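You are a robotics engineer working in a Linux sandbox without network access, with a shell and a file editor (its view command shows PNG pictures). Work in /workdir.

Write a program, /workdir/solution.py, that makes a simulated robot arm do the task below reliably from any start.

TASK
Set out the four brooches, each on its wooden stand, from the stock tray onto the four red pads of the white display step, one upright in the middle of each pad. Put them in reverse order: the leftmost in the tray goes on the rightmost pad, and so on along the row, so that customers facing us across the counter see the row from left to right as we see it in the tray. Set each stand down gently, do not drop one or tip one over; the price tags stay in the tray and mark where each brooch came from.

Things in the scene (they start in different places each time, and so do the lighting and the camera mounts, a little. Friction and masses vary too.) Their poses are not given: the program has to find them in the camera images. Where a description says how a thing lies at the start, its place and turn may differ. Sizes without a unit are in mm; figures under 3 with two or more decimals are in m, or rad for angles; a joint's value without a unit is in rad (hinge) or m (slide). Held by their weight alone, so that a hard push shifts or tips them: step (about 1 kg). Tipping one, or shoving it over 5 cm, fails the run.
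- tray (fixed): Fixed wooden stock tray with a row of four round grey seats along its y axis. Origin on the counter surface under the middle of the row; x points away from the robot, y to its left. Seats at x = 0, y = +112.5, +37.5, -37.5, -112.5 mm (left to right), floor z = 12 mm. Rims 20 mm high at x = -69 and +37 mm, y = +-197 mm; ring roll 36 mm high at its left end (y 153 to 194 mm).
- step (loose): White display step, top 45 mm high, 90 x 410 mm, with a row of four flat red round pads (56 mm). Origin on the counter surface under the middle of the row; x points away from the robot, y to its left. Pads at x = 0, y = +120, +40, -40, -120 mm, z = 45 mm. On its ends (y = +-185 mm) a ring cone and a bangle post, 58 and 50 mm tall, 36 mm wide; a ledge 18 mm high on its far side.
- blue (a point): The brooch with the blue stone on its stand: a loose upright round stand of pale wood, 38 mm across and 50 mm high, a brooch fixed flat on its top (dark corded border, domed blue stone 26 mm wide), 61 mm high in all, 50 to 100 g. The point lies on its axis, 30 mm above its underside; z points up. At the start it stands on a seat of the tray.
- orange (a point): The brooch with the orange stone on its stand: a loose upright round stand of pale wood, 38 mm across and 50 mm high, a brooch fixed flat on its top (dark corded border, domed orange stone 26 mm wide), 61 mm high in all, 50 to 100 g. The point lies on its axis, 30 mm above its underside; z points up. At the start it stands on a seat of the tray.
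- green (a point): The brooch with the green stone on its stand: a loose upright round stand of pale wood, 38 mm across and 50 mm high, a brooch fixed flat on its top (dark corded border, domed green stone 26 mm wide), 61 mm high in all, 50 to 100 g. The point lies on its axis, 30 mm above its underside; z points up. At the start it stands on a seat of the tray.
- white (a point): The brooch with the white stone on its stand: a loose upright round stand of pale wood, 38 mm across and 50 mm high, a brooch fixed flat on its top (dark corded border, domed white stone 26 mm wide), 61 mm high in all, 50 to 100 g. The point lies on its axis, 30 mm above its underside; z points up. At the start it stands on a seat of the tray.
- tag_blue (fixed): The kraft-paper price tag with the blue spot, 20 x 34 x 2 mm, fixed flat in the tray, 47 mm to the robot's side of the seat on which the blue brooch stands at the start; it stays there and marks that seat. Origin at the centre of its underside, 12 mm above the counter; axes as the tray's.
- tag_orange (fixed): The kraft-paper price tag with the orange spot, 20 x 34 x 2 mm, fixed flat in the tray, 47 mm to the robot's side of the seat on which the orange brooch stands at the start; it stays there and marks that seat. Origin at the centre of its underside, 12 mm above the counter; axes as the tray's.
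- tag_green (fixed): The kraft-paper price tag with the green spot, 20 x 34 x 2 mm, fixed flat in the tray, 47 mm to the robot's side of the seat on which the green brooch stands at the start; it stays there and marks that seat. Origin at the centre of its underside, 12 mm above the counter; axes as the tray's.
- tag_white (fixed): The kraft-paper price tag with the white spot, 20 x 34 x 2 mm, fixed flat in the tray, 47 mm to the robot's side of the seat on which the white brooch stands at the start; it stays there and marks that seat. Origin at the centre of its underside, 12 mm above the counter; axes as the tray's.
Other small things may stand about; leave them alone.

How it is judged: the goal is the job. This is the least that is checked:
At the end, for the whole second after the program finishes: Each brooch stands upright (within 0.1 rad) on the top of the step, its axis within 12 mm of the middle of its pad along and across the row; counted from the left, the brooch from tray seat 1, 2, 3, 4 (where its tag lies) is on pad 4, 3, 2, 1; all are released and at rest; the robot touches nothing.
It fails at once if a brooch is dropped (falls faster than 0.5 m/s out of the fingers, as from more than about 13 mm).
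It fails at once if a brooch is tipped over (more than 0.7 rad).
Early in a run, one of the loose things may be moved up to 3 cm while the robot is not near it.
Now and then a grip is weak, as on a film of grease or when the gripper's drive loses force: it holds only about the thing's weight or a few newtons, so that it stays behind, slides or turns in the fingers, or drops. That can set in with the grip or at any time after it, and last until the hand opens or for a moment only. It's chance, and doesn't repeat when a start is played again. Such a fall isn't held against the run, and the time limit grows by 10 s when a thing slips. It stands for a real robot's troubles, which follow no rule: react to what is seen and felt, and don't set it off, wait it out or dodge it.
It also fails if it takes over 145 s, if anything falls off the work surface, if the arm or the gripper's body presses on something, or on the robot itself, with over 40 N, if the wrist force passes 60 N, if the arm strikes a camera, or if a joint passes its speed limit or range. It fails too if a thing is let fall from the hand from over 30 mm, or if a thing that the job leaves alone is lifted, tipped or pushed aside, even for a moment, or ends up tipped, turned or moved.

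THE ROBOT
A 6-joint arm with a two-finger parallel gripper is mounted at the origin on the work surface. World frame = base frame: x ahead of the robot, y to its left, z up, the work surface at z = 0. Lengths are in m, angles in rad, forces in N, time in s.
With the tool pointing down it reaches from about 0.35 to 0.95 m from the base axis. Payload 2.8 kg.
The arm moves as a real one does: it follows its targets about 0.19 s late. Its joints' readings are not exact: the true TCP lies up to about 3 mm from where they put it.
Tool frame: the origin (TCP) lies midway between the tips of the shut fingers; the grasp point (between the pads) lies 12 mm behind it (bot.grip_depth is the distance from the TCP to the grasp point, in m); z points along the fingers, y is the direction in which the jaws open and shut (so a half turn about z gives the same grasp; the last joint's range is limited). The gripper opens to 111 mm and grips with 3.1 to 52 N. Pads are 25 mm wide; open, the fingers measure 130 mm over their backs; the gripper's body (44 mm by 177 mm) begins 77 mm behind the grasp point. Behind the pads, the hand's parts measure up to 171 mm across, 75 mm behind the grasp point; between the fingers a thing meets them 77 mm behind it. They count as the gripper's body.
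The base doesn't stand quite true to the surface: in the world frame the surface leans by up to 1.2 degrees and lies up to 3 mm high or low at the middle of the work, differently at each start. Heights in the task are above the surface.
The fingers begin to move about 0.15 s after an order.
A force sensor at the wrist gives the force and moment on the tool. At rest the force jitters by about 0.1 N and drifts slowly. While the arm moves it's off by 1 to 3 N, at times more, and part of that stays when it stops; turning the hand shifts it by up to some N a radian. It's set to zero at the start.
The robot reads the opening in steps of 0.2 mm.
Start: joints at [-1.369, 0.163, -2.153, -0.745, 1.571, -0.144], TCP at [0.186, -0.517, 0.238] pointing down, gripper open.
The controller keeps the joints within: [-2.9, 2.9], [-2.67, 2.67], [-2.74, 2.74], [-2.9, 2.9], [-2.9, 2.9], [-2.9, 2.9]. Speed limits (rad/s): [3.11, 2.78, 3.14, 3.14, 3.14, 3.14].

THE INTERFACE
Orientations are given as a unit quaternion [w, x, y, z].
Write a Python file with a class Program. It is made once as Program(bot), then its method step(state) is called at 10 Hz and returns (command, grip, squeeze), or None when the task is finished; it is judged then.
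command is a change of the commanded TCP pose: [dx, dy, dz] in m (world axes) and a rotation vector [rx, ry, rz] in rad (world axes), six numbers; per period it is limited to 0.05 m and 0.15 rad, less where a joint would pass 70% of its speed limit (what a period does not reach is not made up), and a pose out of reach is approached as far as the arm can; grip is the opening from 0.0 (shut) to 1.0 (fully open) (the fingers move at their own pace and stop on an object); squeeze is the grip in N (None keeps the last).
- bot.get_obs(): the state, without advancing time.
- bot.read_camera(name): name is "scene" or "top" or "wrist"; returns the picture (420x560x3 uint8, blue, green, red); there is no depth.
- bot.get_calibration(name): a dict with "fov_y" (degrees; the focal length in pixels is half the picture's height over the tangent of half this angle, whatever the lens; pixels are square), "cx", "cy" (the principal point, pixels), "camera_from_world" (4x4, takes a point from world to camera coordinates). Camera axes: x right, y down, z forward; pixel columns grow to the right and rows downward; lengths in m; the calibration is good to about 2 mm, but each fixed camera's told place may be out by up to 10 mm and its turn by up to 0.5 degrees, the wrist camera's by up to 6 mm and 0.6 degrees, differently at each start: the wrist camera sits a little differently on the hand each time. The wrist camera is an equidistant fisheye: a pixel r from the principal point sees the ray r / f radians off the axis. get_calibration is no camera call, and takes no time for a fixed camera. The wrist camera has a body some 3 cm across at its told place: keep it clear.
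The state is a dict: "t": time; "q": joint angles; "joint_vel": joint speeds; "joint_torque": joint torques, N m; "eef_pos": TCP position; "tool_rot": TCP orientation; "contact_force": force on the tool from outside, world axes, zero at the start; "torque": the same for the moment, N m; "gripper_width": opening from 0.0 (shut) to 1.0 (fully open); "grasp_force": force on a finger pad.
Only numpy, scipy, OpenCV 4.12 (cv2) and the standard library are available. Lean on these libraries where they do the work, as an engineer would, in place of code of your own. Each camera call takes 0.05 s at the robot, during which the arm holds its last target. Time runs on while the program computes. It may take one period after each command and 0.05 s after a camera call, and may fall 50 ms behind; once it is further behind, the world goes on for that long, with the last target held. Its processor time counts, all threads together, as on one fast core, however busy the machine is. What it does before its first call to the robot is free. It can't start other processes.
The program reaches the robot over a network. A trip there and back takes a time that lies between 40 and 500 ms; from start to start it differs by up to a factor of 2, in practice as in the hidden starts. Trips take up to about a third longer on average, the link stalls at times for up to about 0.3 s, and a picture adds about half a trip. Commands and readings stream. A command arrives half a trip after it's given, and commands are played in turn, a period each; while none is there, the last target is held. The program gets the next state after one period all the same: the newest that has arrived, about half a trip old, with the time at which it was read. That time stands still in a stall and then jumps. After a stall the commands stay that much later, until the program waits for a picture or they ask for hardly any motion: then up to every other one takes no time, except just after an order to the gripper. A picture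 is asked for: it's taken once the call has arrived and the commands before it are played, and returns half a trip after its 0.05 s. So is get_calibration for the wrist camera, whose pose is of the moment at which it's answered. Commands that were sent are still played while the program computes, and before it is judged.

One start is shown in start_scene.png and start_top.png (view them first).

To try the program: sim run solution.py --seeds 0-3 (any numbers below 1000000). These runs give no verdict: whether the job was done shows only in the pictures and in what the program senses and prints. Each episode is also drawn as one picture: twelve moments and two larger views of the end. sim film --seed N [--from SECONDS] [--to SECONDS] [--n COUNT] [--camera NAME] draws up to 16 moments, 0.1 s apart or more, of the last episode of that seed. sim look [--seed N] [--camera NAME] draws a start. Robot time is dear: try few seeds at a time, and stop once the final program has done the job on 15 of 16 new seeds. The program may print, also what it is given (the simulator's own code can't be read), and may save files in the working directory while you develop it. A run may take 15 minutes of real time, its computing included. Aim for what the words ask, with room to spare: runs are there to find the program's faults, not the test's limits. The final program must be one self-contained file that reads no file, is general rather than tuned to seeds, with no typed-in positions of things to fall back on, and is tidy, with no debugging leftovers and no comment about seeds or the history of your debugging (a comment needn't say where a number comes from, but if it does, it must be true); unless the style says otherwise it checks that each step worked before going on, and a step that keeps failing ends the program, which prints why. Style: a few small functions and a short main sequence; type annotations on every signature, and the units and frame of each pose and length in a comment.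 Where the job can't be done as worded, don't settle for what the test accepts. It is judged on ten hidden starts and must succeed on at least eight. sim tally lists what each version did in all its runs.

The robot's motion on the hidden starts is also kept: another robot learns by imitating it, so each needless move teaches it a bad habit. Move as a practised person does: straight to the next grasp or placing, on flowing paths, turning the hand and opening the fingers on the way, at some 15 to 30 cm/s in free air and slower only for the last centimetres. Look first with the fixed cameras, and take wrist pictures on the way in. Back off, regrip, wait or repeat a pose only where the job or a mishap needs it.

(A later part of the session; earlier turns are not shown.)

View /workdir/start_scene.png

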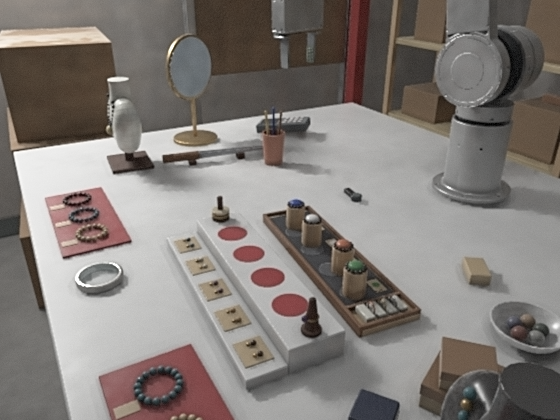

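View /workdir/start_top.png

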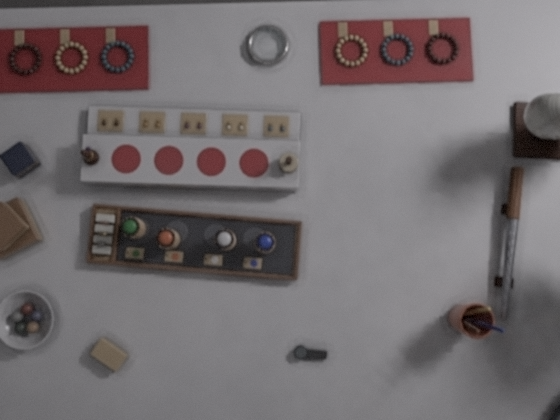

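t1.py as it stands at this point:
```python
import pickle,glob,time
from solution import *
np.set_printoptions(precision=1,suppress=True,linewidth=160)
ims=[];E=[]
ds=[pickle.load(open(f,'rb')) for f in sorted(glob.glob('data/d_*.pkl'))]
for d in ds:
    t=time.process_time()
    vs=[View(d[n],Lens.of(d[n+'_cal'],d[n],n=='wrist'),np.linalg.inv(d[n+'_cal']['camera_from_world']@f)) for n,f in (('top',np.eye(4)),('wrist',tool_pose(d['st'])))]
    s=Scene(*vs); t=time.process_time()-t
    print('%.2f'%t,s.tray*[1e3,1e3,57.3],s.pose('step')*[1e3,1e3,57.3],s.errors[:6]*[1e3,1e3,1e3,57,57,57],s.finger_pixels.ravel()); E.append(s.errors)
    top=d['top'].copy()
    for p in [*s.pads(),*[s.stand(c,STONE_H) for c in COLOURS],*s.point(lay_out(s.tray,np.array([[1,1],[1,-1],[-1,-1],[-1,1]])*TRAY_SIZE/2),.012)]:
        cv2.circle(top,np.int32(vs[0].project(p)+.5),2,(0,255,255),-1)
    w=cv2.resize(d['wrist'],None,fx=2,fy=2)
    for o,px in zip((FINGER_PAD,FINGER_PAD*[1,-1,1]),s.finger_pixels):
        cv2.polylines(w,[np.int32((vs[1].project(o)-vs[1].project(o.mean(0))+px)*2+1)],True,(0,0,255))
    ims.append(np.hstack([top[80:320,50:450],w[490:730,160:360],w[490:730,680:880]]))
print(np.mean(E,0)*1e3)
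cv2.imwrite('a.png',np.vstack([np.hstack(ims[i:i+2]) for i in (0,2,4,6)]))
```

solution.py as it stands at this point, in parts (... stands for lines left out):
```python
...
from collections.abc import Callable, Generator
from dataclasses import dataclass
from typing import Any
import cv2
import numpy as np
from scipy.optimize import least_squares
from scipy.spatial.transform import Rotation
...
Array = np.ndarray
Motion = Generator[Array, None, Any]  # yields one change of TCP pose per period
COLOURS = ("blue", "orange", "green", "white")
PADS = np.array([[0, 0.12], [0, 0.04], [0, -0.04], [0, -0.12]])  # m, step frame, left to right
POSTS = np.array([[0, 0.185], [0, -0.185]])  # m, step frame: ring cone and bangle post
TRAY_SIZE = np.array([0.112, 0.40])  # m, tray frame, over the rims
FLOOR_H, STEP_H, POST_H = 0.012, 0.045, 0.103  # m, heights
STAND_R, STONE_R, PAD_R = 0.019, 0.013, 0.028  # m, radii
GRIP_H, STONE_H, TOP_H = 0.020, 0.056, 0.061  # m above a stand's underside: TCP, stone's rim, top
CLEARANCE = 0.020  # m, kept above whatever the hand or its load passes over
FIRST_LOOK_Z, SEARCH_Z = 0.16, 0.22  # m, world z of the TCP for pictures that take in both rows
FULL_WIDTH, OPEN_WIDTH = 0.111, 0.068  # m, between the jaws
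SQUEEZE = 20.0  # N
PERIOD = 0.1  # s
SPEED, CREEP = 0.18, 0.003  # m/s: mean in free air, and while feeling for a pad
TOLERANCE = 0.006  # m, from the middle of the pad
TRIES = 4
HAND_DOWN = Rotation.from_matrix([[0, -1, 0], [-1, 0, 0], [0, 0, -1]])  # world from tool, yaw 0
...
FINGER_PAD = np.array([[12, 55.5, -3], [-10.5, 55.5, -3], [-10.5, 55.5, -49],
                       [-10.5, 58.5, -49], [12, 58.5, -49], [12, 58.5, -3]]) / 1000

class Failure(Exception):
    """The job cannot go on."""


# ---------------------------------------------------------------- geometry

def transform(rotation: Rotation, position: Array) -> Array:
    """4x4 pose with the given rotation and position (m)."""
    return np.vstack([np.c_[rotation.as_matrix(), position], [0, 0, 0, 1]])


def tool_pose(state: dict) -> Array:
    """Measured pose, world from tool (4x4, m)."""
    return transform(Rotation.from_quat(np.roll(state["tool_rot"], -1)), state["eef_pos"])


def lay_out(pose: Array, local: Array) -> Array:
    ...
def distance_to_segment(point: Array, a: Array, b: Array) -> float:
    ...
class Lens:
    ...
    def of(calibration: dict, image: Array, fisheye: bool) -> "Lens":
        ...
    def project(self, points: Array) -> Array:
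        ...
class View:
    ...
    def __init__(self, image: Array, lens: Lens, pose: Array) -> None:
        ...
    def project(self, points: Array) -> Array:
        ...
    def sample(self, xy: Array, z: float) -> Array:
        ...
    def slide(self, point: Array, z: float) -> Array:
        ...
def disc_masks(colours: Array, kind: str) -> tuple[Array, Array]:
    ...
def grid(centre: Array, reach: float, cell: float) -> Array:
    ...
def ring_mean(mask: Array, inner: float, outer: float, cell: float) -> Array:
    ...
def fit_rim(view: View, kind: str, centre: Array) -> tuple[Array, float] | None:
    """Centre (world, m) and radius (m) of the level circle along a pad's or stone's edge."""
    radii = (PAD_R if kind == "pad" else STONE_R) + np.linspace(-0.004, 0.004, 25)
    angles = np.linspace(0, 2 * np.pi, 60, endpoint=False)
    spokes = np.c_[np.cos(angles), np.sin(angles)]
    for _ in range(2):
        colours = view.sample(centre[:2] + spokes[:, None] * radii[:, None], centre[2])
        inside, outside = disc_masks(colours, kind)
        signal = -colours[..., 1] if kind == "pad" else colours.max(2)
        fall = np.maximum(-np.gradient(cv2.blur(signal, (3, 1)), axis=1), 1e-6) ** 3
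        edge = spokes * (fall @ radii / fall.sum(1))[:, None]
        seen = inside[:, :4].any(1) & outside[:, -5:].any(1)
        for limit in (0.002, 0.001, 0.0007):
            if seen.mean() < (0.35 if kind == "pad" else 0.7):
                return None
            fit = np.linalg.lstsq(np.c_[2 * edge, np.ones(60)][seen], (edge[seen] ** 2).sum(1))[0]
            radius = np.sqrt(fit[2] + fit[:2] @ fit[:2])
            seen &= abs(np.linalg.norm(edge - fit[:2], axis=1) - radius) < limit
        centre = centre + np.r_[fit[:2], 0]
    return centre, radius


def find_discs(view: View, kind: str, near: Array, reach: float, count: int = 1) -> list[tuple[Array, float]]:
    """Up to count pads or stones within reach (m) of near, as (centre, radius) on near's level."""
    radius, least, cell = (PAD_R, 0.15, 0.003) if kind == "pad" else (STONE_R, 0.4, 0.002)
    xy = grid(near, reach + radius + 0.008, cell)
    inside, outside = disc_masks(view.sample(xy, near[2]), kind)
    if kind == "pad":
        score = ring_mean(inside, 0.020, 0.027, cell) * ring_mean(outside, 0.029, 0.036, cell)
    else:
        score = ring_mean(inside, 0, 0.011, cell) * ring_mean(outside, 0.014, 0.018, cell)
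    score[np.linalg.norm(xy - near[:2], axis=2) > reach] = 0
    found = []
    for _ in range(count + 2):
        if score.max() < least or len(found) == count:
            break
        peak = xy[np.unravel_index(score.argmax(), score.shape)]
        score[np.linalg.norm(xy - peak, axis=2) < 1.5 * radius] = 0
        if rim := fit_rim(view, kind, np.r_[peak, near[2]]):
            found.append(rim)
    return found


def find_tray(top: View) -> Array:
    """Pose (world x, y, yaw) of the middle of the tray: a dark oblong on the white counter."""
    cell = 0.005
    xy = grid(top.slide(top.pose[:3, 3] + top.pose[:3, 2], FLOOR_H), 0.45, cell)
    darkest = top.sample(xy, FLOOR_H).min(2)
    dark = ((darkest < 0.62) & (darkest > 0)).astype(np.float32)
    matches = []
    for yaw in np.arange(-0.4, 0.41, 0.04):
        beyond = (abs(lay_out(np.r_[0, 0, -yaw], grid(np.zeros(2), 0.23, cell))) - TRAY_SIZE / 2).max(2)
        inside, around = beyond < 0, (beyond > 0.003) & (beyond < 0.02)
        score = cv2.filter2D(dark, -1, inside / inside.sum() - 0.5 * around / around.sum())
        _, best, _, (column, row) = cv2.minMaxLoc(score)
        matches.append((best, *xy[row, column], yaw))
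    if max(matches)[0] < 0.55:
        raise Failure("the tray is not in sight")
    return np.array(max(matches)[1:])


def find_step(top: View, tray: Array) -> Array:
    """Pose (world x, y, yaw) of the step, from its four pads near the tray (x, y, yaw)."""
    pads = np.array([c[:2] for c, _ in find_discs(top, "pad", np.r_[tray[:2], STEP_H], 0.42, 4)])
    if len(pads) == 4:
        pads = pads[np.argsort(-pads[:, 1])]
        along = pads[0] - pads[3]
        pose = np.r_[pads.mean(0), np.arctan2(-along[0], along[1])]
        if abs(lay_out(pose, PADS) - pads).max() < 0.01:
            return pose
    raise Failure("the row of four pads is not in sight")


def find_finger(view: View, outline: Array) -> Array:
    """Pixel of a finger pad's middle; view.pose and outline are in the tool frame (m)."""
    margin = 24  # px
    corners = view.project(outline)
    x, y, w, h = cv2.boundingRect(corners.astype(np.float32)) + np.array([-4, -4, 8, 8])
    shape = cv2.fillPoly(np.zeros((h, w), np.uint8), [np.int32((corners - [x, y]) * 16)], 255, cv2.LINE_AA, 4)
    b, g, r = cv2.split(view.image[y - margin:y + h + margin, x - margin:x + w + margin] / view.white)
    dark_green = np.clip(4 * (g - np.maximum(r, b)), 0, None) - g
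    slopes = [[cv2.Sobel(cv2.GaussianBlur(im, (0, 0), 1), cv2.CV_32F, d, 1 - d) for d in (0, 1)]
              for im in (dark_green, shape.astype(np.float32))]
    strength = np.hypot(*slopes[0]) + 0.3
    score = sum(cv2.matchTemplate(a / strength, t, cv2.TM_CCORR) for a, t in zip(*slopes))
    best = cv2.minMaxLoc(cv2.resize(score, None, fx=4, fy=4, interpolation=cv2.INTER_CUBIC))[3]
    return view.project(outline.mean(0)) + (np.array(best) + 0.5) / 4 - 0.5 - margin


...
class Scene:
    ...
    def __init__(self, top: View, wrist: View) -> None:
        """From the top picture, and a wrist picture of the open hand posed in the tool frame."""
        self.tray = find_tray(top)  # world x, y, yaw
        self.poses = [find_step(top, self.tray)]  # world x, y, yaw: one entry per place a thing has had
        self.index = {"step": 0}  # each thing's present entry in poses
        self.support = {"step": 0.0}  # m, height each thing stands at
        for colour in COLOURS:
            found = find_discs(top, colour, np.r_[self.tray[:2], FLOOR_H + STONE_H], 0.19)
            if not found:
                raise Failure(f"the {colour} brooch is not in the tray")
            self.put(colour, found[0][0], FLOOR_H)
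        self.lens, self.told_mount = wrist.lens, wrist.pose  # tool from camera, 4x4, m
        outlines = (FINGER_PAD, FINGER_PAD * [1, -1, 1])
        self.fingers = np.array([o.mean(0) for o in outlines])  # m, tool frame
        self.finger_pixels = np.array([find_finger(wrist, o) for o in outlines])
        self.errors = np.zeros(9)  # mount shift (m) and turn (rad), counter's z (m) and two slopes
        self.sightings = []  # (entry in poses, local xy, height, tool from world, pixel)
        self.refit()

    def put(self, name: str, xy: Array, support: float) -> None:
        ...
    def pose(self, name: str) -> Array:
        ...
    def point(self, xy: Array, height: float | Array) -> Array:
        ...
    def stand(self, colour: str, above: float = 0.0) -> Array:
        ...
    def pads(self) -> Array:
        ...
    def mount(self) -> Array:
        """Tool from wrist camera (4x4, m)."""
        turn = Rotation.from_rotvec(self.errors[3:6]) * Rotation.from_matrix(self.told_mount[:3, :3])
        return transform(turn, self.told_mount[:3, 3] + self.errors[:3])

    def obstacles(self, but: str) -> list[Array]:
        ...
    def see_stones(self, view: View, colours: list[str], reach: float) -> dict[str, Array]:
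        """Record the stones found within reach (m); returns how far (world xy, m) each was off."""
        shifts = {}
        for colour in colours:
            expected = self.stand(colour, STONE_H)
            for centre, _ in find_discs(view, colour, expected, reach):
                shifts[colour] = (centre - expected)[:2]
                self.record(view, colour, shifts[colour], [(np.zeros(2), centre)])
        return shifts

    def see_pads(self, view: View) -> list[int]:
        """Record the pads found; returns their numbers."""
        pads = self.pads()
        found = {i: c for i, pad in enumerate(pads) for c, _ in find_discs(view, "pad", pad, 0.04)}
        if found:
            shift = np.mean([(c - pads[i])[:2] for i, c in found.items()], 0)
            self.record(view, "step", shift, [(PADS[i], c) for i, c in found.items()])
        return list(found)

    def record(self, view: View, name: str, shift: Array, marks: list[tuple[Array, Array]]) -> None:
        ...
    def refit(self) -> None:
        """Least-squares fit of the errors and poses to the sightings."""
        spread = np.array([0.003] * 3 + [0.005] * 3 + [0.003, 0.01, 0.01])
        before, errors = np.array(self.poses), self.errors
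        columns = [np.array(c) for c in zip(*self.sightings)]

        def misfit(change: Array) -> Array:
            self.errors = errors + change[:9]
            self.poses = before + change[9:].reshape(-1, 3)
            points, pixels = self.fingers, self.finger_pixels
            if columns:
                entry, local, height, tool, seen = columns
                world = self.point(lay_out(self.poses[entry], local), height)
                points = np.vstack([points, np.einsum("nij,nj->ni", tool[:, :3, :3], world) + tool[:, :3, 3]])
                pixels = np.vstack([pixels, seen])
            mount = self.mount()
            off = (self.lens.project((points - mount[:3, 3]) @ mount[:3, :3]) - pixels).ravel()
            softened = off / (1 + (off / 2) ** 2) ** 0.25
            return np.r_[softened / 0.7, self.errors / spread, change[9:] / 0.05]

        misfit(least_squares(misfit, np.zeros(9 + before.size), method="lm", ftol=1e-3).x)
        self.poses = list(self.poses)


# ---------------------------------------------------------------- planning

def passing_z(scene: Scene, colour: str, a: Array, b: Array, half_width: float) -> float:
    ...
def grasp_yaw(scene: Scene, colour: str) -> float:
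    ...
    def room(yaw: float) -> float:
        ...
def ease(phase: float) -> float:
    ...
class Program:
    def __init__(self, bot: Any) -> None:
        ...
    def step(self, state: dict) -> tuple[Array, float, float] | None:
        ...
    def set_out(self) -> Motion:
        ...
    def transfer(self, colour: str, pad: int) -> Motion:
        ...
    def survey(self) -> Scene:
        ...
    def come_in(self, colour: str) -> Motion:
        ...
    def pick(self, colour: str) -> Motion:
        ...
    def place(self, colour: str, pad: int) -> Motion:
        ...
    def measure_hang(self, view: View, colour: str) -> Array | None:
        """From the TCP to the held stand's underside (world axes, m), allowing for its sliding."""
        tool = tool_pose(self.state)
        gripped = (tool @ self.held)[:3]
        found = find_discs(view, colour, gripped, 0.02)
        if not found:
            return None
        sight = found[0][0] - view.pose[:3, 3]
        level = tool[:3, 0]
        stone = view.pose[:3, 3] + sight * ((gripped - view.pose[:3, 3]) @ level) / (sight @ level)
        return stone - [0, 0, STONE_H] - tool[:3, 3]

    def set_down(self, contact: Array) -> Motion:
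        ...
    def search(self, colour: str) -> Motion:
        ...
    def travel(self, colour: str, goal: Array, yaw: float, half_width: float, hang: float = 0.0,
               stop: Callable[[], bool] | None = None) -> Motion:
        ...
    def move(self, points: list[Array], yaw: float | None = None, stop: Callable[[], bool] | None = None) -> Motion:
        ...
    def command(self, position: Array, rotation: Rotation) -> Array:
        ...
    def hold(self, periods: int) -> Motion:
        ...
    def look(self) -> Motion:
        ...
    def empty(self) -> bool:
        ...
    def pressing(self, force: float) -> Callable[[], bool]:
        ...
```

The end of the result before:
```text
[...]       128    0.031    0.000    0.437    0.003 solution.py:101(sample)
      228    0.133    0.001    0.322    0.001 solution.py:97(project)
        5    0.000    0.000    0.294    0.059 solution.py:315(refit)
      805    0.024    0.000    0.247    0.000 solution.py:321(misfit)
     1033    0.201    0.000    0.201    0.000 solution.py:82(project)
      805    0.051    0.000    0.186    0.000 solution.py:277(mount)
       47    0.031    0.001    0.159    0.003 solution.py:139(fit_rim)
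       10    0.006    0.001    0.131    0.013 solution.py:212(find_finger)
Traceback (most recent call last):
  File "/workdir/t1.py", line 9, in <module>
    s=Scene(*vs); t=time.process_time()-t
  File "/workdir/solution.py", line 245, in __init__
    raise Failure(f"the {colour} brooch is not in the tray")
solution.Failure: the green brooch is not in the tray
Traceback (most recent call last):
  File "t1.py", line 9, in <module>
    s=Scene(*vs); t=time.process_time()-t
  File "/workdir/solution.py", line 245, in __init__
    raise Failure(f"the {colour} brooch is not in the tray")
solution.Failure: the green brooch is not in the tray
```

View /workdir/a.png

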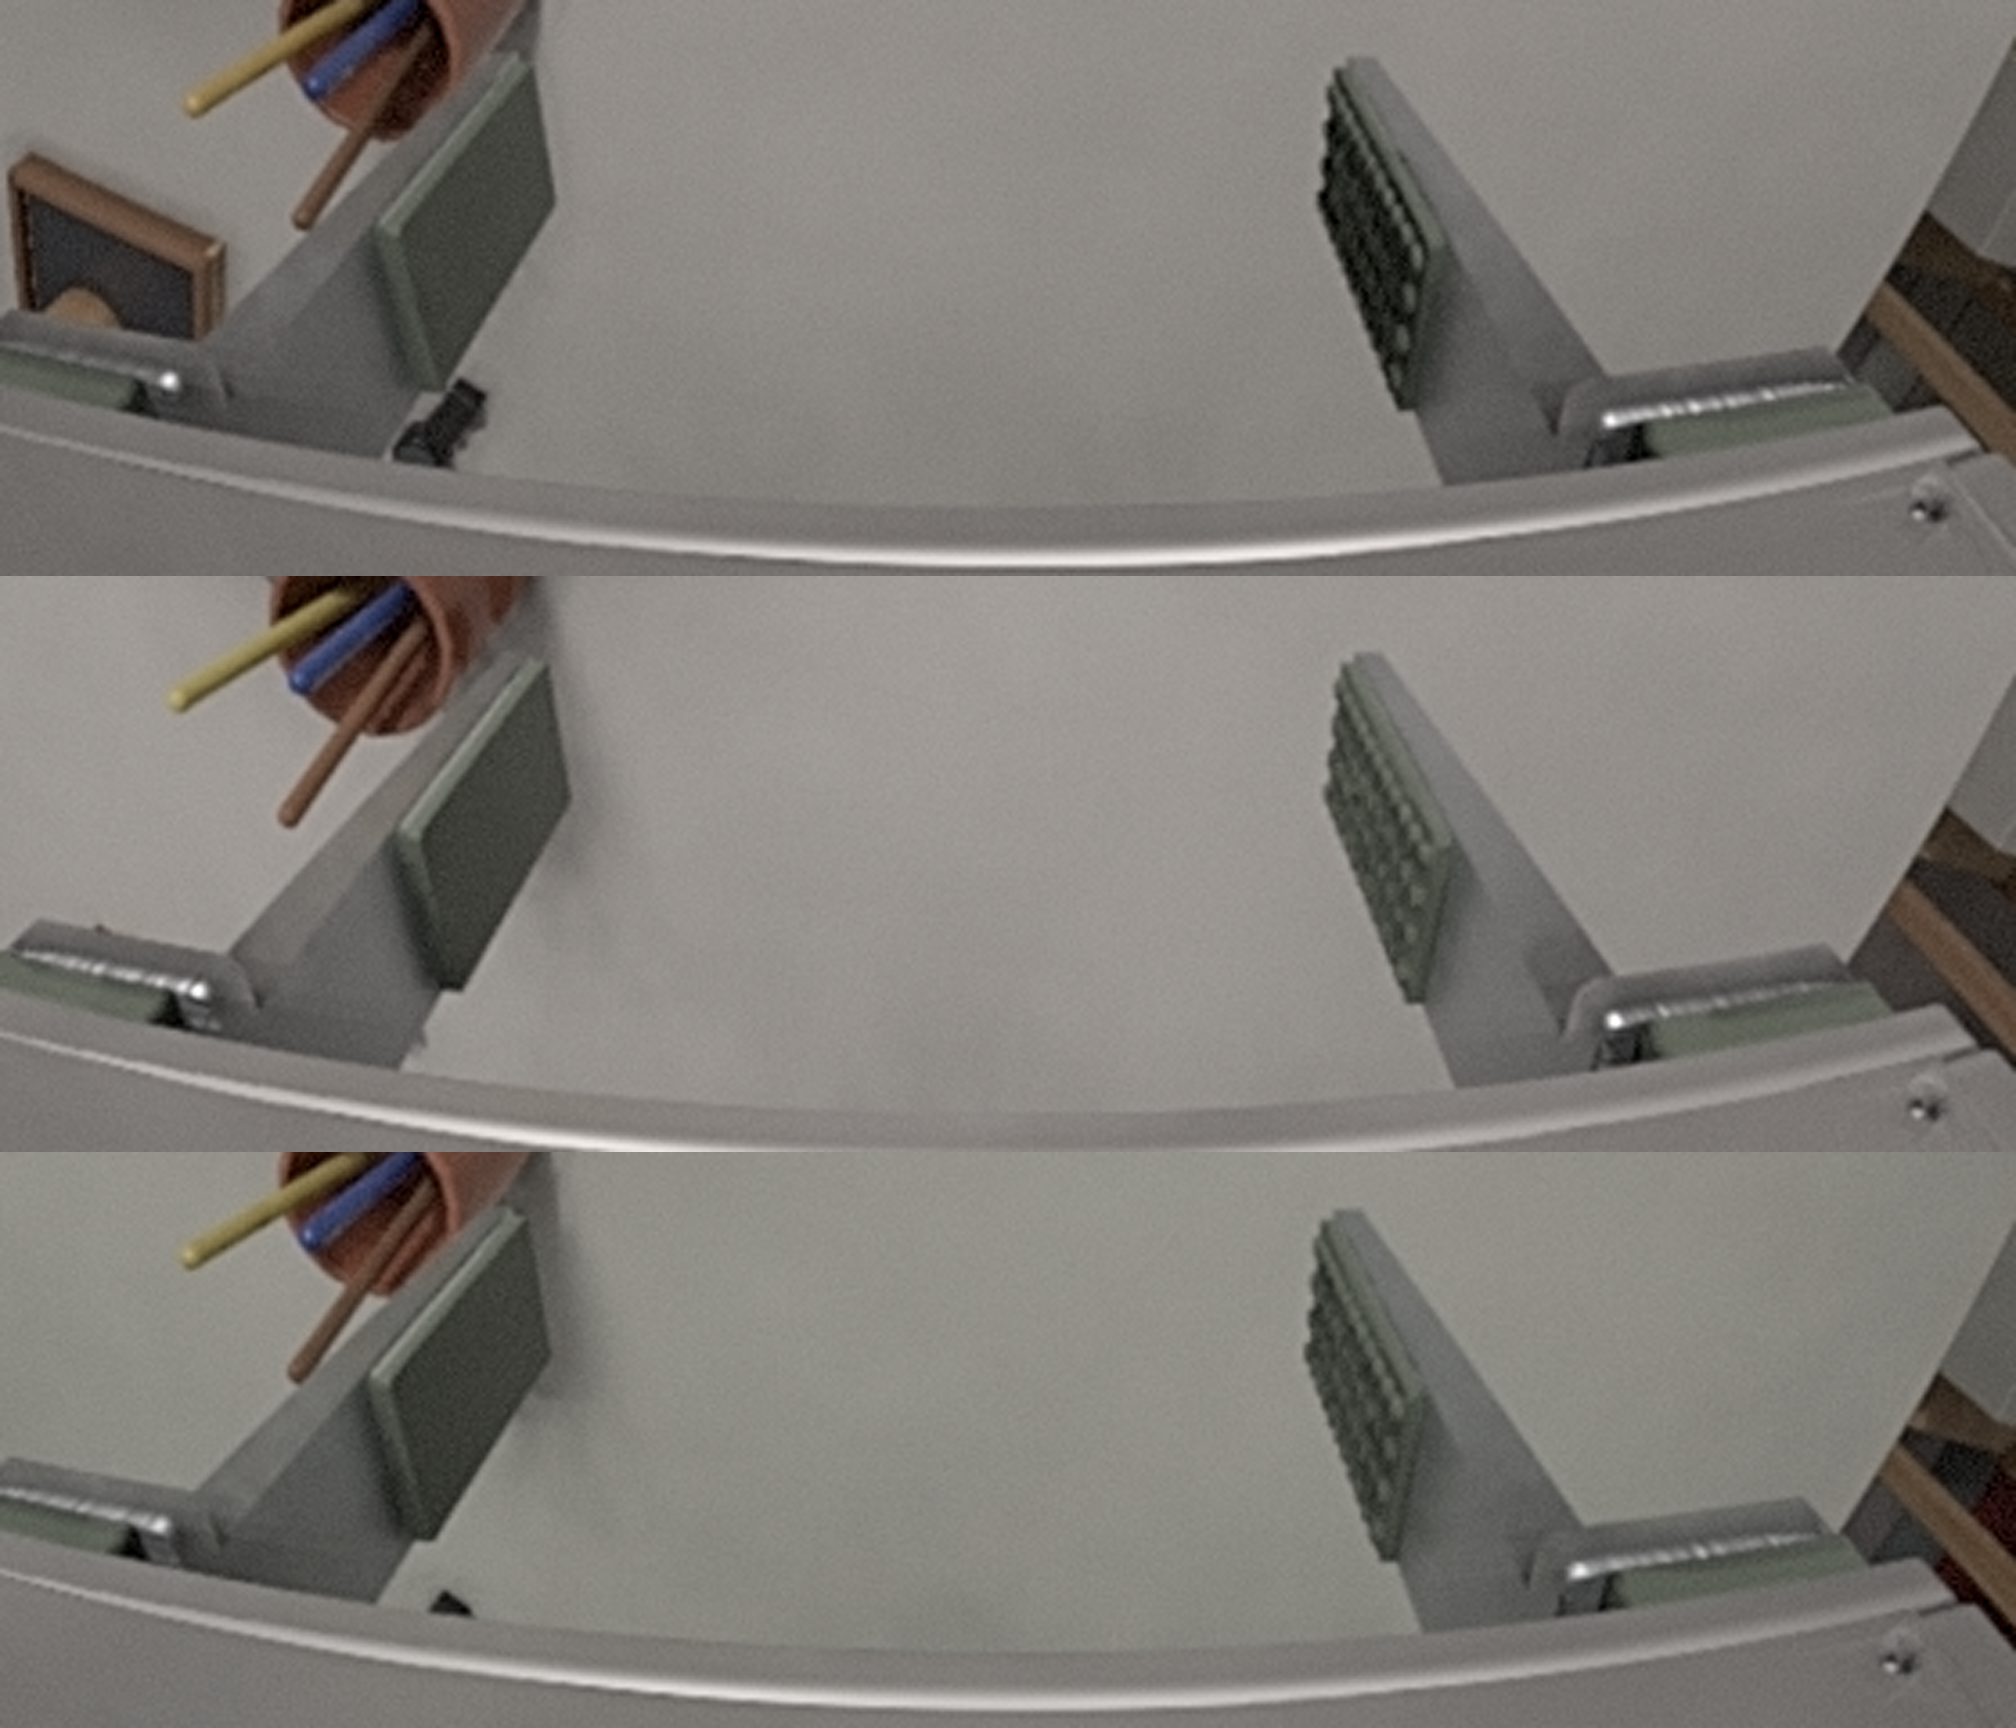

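```bash
cd /workdir; python3 - <<'E'
s=open('solution.py').read()
s=s.replace('''    radii = (PAD_R if kind == "pad" else STONE_R) + np.linspace(-0.004, 0.004, 25)
''','''    pixel = np.linalg.norm(centre - view.pose[:3, 3]) / view.lens.focal  # m
    radii = (PAD_R if kind == "pad" else STONE_R) + np.linspace(-1, 1, 25) * (0.0035 + pixel)
''').replace("for limit in (0.002, 0.001, 0.0007):","for limit in np.array([0.002, 0.0007, 0.0003]) + pixel:")
s=s.replace('(0.35 if kind == "pad" else 0.7)','(0.35 if kind == "pad" else 0.6)')
s=s.replace('''        turn = Rotation.from_rotvec(self.errors[3:6]) * Rotation.from_matrix(self.told_mount[:3, :3])
        return transform(turn, self.told_mount[:3, 3] + self.errors[:3])
''','''        mount = self.told_mount.copy()
        mount[:3, :3] = cv2.Rodrigues(self.errors[3:6])[0] @ mount[:3, :3]
        mount[:3, 3] += self.errors[:3]
        return mount
''')
s=s.replace('method="lm", ftol=1e-3).x','x_scale=0.05, max_nfev=4).x')
s=s.replace("    cell = 0.005\n","    cell = 0.007\n").replace("np.arange(-0.4, 0.41, 0.04)","np.arange(-0.4, 0.41, 0.05)")
s=s.replace('''def transform(rotation: Rotation, position: Array) -> Array:
    """4x4 pose with the given rotation and position (m)."""
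    return np.vstack([np.c_[rotation.as_matrix(), position], [0, 0, 0, 1]])


''','').replace('''    return transform(Rotation.from_quat(np.roll(state["tool_rot"], -1)), state["eef_pos"])
''','''    rotation = Rotation.from_quat(np.roll(state["tool_rot"], -1))
    return np.vstack([np.c_[rotation.as_matrix(), state["eef_pos"]], [0, 0, 0, 1]])
''')
open('solution.py','w').write(s)
d=s.replace("        centre = centre + np.r_[fit[:2], 0]\n","        centre = centre + np.r_[fit[:2], 0]\n    print('%s %.2f/%.2f r%.1f'%(kind[0],SC[0],seen.mean(),radius*1e3),end=' | ')\n").replace("        peak = xy[","        SC[0]=score.max()\n        peak = xy[")+"\nSC=[0]\n"
open('soldbg.py','w').write(d)
E
sed -i 's/from solution/from soldbg/' t1.py; python3 t1.py
```

```text
p 0.87/1.00 r27.4 | p 0.87/1.00 r27.3 | p 0.84/1.00 r27.5 | p 0.83/1.00 r27.5 | b 0.99/1.00 r11.3 | o 0.95/1.00 r11.5 | g 1.00/0.97 r11.3 | w 1.00/1.00 r12.3 | 0.45 [487.2 -20.7   2.9] [641.3  23.2  -4.7] [-0.5  0.   3.6 -0.3  0.   0.5] [382.  302.  130.9 302.9]
p 0.91/1.00 r27.4 | p 0.90/1.00 r27.4 | p 0.86/1.00 r27.5 | p 0.85/1.00 r27.5 | b 1.00/1.00 r11.3 | o 1.00/1.00 r11.7 | g 1.00/1.00 r11.6 | w 0.99/1.00 r12.6 | 0.44 [475.8  81.9  -5.7] [659.8 153.    2.6] [ 2.7 -1.3  2.6 -0.3  0.1  0.5] [383.9 307.  136.  310.1]
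p 0.84/1.00 r27.0 | p 0.82/1.00 r27.1 | p 0.78/1.00 r27.0 | p 0.78/1.00 r26.9 | b 0.99/1.00 r11.2 | o 0.76/0.67 r11.8 | g 0.96/0.80 r11.1 | w 1.00/1.00 r12.5 | 0.43 [467.   66.4   8.6] [623.5 -90.2  -1.3] [ 1.7  3.   2.1 -0.1  0.1  0. ] [372.6 306.7 125.9 302.8]
p 0.92/1.00 r27.3 | p 0.91/1.00 r27.4 | p 0.87/1.00 r27.4 | p 0.87/1.00 r27.6 | b 1.00/1.00 r11.3 | o 0.92/0.87 r11.7 | g 0.97/0.97 r11.3 | w 0.93/1.00 r12.6 | 0.42 [493.2  34.5  -5.7] [639.4 122.8  -6.3] [ 4.1 -0.5  0.8  0.1  0.1 -0.1] [380.8 308.  136.4 303.6]
p 0.86/1.00 r27.1 | p 0.84/1.00 r27.0 | p 0.84/1.00 r27.0 | p 0.82/1.00 r27.1 | b 0.91/1.00 r10.7 | o 0.94/0.98 r11.7 | g 0.92/0.92 r11.1 | w 0.91/0.85 r12.2 | 0.40 [444.7 -92.7  -5.7] [ 657.2 -128.3   -4.9] [-0.7 -0.1 -2.8 -0.3 -0.1  0.6] [379.  292.7 136.4 295.9]
p 0.80/1.00 r27.4 | p 0.79/1.00 r27.5 | p 0.76/1.00 r27.3 | p 0.74/1.00 r27.3 | b 0.88/0.72 r11.0 | o 0.78/0.70 r11.6 | g 0.77/0.82 r11.3 | w 0.99/1.00 r12.3 | 0.42 [446.6 -75.5  -2.9] [635.5  -6.   -2. ] [-0.  -1.7  5.1 -0.2  0.1  0.4] [386.6 305.  133.7 305.6]
p 0.91/1.00 r27.3 | p 0.91/1.00 r27.3 | p 0.89/1.00 r27.5 | p 0.89/1.00 r27.5 | b 1.00/1.00 r11.6 | o 0.91/0.90 r11.8 | g 0.99/1.00 r11.5 | w 0.97/0.95 r12.4 | 0.41 [503.6 161.8  -2.9] [667.4 107.2   4.5] [ 0.3  1.7  2.8 -0.4  0.   0.6] [377.6 302.  128.7 304.6]
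p 0.87/1.00 r27.1 | p 0.86/1.00 r27.0 | p 0.84/1.00 r26.8 | p 0.82/1.00 r26.8 | b 1.00/1.00 r11.2 | o 0.99/1.00 r11.7 | g 1.00/1.00 r11.6 | w 0.99/1.00 r12.5 | 0.40 [517.1  36.   -2.9] [ 649.8 -120.9   -6.9] [-3.3 -1.1 -0.9  0.  -0.1 -0. ] [383.3 289.7 135.9 286.6]
[ 0.5 -0.   1.7 -3.5  0.7  5.4  0.   0.   0. ]
```

View /workdir/a.png

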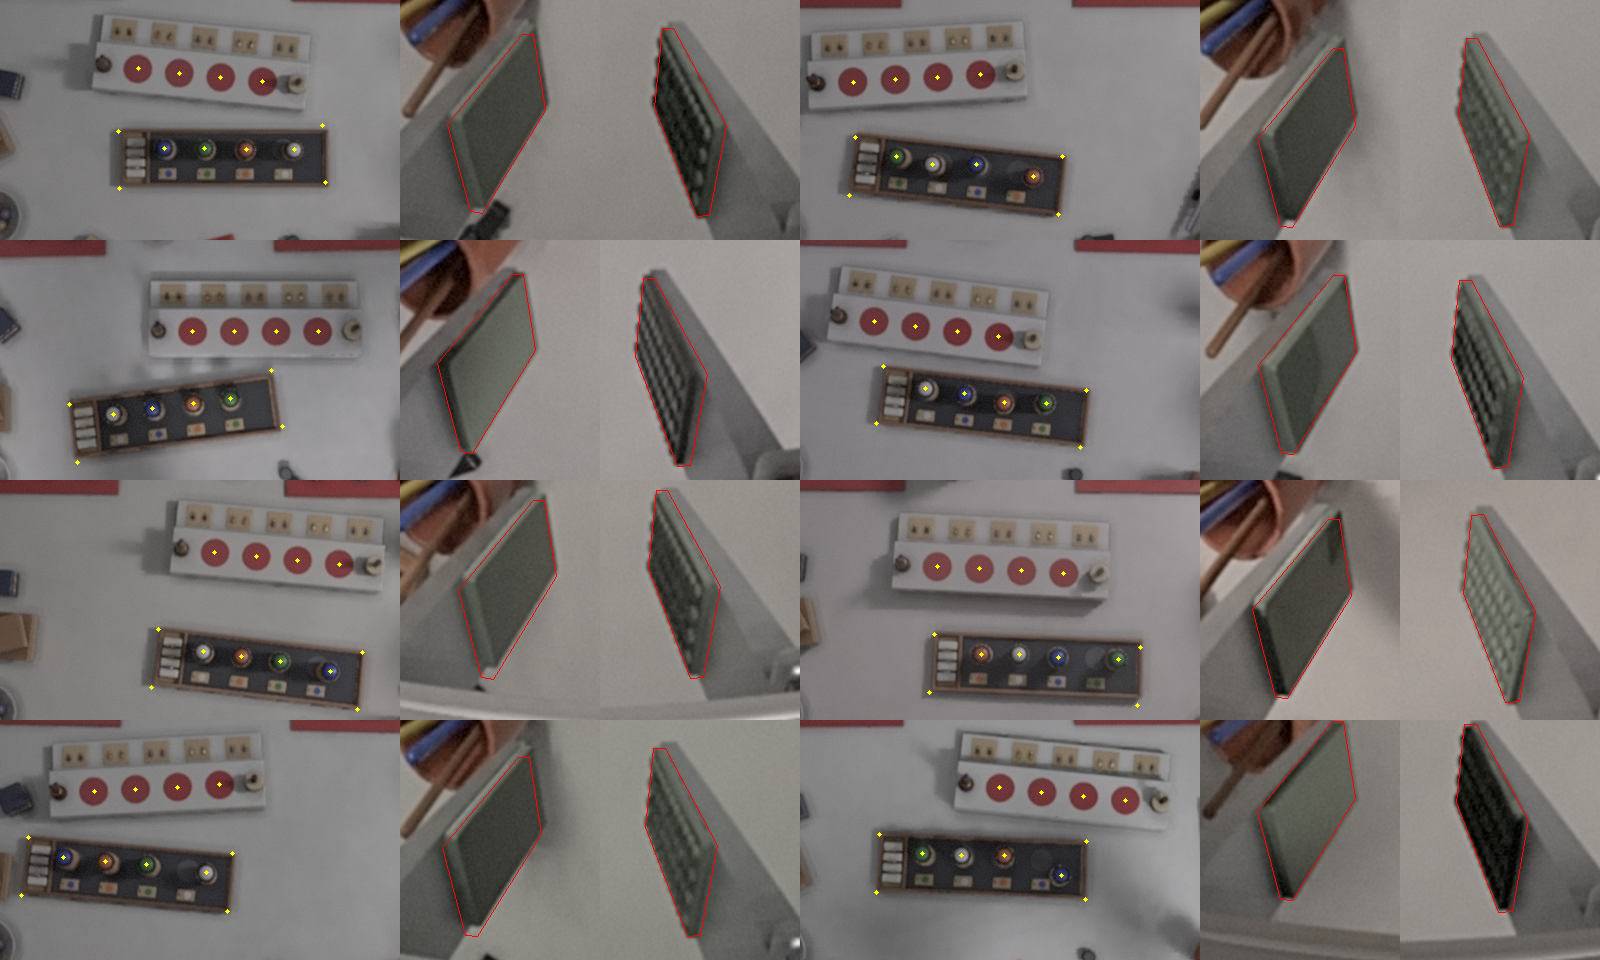

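```bash
cd /workdir; python3 - <<'E'
s=open('solution.py').read()
a=s.index('    shape = cv2.fillPoly'); b=s.index('    best = cv2.minMaxLoc(cv2.resize')
s=s[:a]+'''    polygon = np.int32((corners - [x, y]) * 16)
    shape = cv2.fillPoly(np.zeros((h, w), np.uint8), [polygon], 255, cv2.LINE_AA, 4)
    against_counter = cv2.polylines(np.zeros((h, w), np.float32), [polygon[:4]], False, 1, 5, cv2.LINE_8, 4)
    patch = view.image[y - margin:y + h + margin, x - margin:x + w + margin] / view.white
    slopes = [[cv2.Sobel(cv2.GaussianBlur(im, (0, 0), 1), cv2.CV_32F, d, 1 - d) for d in (0, 1)]
              for im in (-patch.mean(2), shape.astype(np.float32))]
    strength = np.hypot(*slopes[0]) + 0.3
    score = sum(cv2.matchTemplate(a / strength, t * against_counter, cv2.TM_CCORR) for a, t in zip(*slopes))
'''+s[b:]
a=s.index('def find_discs'); b=s.index('def find_tray')
s=s[:a]+'''def spot_discs(view: View, kind: str, near: Array, reach: float, count: int) -> list[Array]:
    """Rough centres (world, m, on near's level) of the likeliest pads or stones within reach (m) of near."""
    radius, least, cell = (PAD_R, 0.12, 0.004) if kind == "pad" else (STONE_R, 0.35, 0.002)
    xy = grid(near, reach + radius + 0.008, cell)
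    inside, outside = disc_masks(view.sample(xy, near[2]), kind)
    if kind == "pad":
        score = ring_mean(inside, 0.020, 0.027, cell) * ring_mean(outside, 0.029, 0.036, cell)
    else:
        score = ring_mean(inside, 0, 0.011, cell) * ring_mean(outside, 0.014, 0.018, cell)
    score[np.linalg.norm(xy - near[:2], axis=2) > reach] = 0
    found = []
    while score.max() > least and len(found) < count:
        found.append(np.r_[xy[np.unravel_index(score.argmax(), score.shape)], near[2]])
        score[np.linalg.norm(xy - found[-1][:2], axis=2) < 1.5 * radius] = 0
    return found


def find_disc(view: View, kind: str, near: Array, reach: float) -> tuple[Array, float] | None:
    """Centre (world, m, on near's level) and radius (m) of a pad or stone within reach (m) of near."""
    rims = (fit_rim(view, kind, spot) for spot in spot_discs(view, kind, near, reach, 2))
    return next(filter(None, rims), None)


'''+s[b:]
s=s.replace('[c[:2] for c, _ in find_discs(top, "pad"','[c[:2] for c in spot_discs(top, "pad"')
s=s.replace("found = find_discs(top, colour, np.r_[self.tray[:2], FLOOR_H + STONE_H], 0.19)","found = spot_discs(top, colour, np.r_[self.tray[:2], FLOOR_H + STONE_H], 0.19, 1)").replace("self.put(colour, found[0][0], FLOOR_H)","self.put(colour, found[0], FLOOR_H)")
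s=s.replace('''            for centre, _ in find_discs(view, colour, expected, reach):
''','''            if rim := find_disc(view, colour, expected, reach):
                centre = rim[0]
''')
s=s.replace('{i: c for i, pad in enumerate(pads) for c, _ in find_discs(view, "pad", pad, 0.04)}','{i: rim[0] for i, pad in enumerate(pads) if (rim := find_disc(view, "pad", pad, 0.04))}')
s=s.replace("found = find_discs(view, colour, gripped, 0.02)","found = find_disc(view, colour, gripped, 0.02)").replace("sight = found[0][0] -","sight = found[0] -")
open('solution.py','w').write(s)
E
sed -i 's/from soldbg/from solution/' t1.py; python3 t1.py
cat > tail.py <<'E'

import pickle, time
_P = Program
class Program(_P):
    def __init__(s, bot):
        s.log=[]; s.pics=[]
        rc=bot.read_camera
        class B:
            def __getattr__(_,k): return getattr(bot,k)
            def read_camera(_,n):
                im=rc(n); s.pics.append((n,im,bot.get_obs(),len(s.log))); return im
        s.cals={n:bot.get_calibration(n) for n in ('top','scene')}
        _P.__init__(s,B())
    def step(s,st):
        r=_P.step(s,st)
        s.log.append((st,s.position.copy(),s.opening))
        if r is None or len(s.log)%150==0:
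            s.fn=getattr(s,'fn',None) or 'data/r_%d.pkl'%(1e6*abs(s.cals['top']['camera_from_world'][0][3]))
        if r is None:
            sc=getattr(s,'scene',None)
            pickle.dump((s.pics,s.log,s.cals,sc and (sc.lens.focal,sc.lens.centre,sc.told_mount,sc.errors)),open(s.fn,'wb')); print(s.fn, np.round(sc.errors*1e3,1))
        return r
    def set_down(s,contact,*a):
        n=len(s.log); s.mark=(n,contact)
        return (yield from _P.set_down(s,contact,*a))
    def measure_hang(s,v,c):
        h=_P.measure_hang(s,v,c); s.h=h; return h
    def place(s,colour,pad):
        s.mark=None
        r=yield from _P.place(s,colour,pad)
        if s.mark:
            n,c=s.mark; L=s.log[n:]; f=np.array([l[0]['contact_force'][2] for l in L]); f-=f[0]; z=np.array([l[0]['eef_pos'][2] for l in L])
            i=np.argmax(f)
            print('%.1f %s held %s hang %s touch %.1f F %.1f n %d off %s'%(s.state['t'],colour,np.round(s.held[:3]*1e3,1),np.round(s.h*1e3,1),(z[i]-c[2])*1e3,f[i],len(L),np.round(1e3*(s.scene.stand(colour)-s.scene.pads()[pad])[:2],1)), np.round(1e3*s.scene.lastshift.get(colour,np.zeros(2)),1))
        return r
_see=Scene.see_stones
def see(s,*a):
    s.lastshift=_see(s,*a); return s.lastshift
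Scene.see_stones=see
E
cat solution.py tail.py > dev.py; sim run dev.py --seeds 0-2
```

View /workdir/a.png

```text
0.51 [487.2 -20.7   2.9] [641.2  23.3  -4.8] [-0.9 -0.   2.5 -0.1  0.   0.1] [381.8 301.2 131.9 298.9]
0.49 [475.8  81.9  -5.7] [659.8 152.9   1.9] [ 2.9 -1.4  2.2 -0.1  0.1  0.2] [383.9 306.2 136.7 305.9]
0.46 [467.   66.4   8.6] [623.  -89.6  -1.9] [ 1.8  4.8  1.6 -0.1  0.1 -0.1] [372.6 306.  126.7 301.3]
0.42 [493.2  34.5  -5.7] [639.2 122.5  -6.7] [ 3.6 -0.9  0.5  0.1  0.1 -0.2] [381.5 308.  137.2 302.8]
0.42 [444.7 -92.7  -5.7] [ 657.7 -128.7   -4.8] [-2.2 -0.1 -3.2 -0.1 -0.1  0.2] [379.3 292.  136.2 291.6]
0.46 [446.6 -75.5  -2.9] [634.6  -7.5  -1.9] [-0.4 -1.5  4.1 -0.2  0.   0.3] [385.9 303.3 134.  302.9]
0.45 [503.6 161.8  -2.9] [667.6 105.8   3.8] [-0.1  1.3  1.5 -0.   0.   0. ] [378.1 302.  130.5 298.6]
0.44 [517.1  36.   -2.9] [ 650.1 -121.    -6.8] [-6.7 -1.3 -2.7  0.1 -0.2 -0. ] [383.5 289.5 136.7 285.9]
[-0.3  0.1  0.8 -0.9  0.1  1.2  0.   0.   0. ]
seed 0: ran (50.35 s, 0.26 s of it while the program computed)
  peaks (forces smoothed over 0.04 s; joint_speed as a share of its limit): {'wrist_N': 13.61, 'joint_speed': 0.32}
  printed:
    12.2 orange held [ -0.4   2.1 -35.6] hang [  0.3   0.4 -19.1] touch 1.5 F 9.4 n 15 off [0. 0.] [1.  0.9]
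    22.5 blue held [ -1.2  -1.2 -35.1] hang [  0.2   1.3 -21. ] touch -0.6 F 9.8 n 23 off [0. 0.] [ 0.  -1.7]
    33.4 white held [ -0.6  -0.1 -35.1] hang [  0.2   0.6 -20.1] touch -4.4 F 1.7 n 32 off [0. 0.] [-0.4 -1.1]
    38.6 s: the green brooch slipped out of the fingers.
    47.8 green held [ -0.3  -0.8 -35. ] hang [  0.3   0.4 -21.4] touch 0.1 F 8.4 n 23 off [0. 0.] [ 0.9 -0.4]
    All four brooches are set out.
    data/r_31312.pkl [ 3.3 -2.4  2.5 -7.3 -5.   2.6  3.9 -4.  14.5]
seed 1: ran (22.99 s, 0.13 s of it while the program computed)
  peaks (forces smoothed over 0.04 s; joint_speed as a share of its limit): {'wrist_N': 13.42, 'joint_speed': 0.27}
  printed:
    11.9 green held [ -1.2   1.7 -34.5] hang [  1.1   1.2 -19.9] touch 0.2 F 9.1 n 20 off [0. 0.] [ 0.9 -0.1]
    18.9 s: the orange brooch slipped out of the fingers.
    Stopped: the orange brooch is lost.
    data/r_6629.pkl [ 2.   3.8  1.7  0.3 -1.6 -0.4 -0.8 -9.1  1.3]
seed 2: ran (43.93 s, 0.31 s of it while the program computed)
  peaks (forces smoothed over 0.04 s; joint_speed as a share of its limit): {'wrist_N': 14.14, 'joint_speed': 0.31}
  printed:
    12.3 green held [ -0.8   1.9 -33.2] hang [  0.6   0.8 -21.5] touch 2.4 F 15.4 n 15 off [0. 0.] [1.1 0.8]
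    22.4 orange held [ -1.7  -1.4 -35.1] hang [  0.6   1.7 -20.9] touch 1.0 F 9.5 n 19 off [0. 0.] [ 0.  -0.5]
    31.9 blue held [ -1.6  -1.2 -34.6] hang [  0.5   1.6 -21.7] touch 0.0 F 3.7 n 20 off [0. 0.] [ 0.2 -0.8]
    41.3 white held [ -0.5  -0.6 -35. ] hang [  0.4   0.4 -21.4] touch -0.0 F 10.2 n 21 off [0. 0.] [ 0.3 -0.9]
    All four brooches are set out.
    data/r_43311.pkl [ 4.1 -0.2  1.   6.1 -5.8 -1.3 -0.3 -3.8 15.7]
seed 0 drawn, picture: /workdir/pics/film_16_0.png
seed 1 drawn, picture: /workdir/pics/film_16_1.png
seed 2 drawn, picture: /workdir/pics/film_16_2.png
3 run
```

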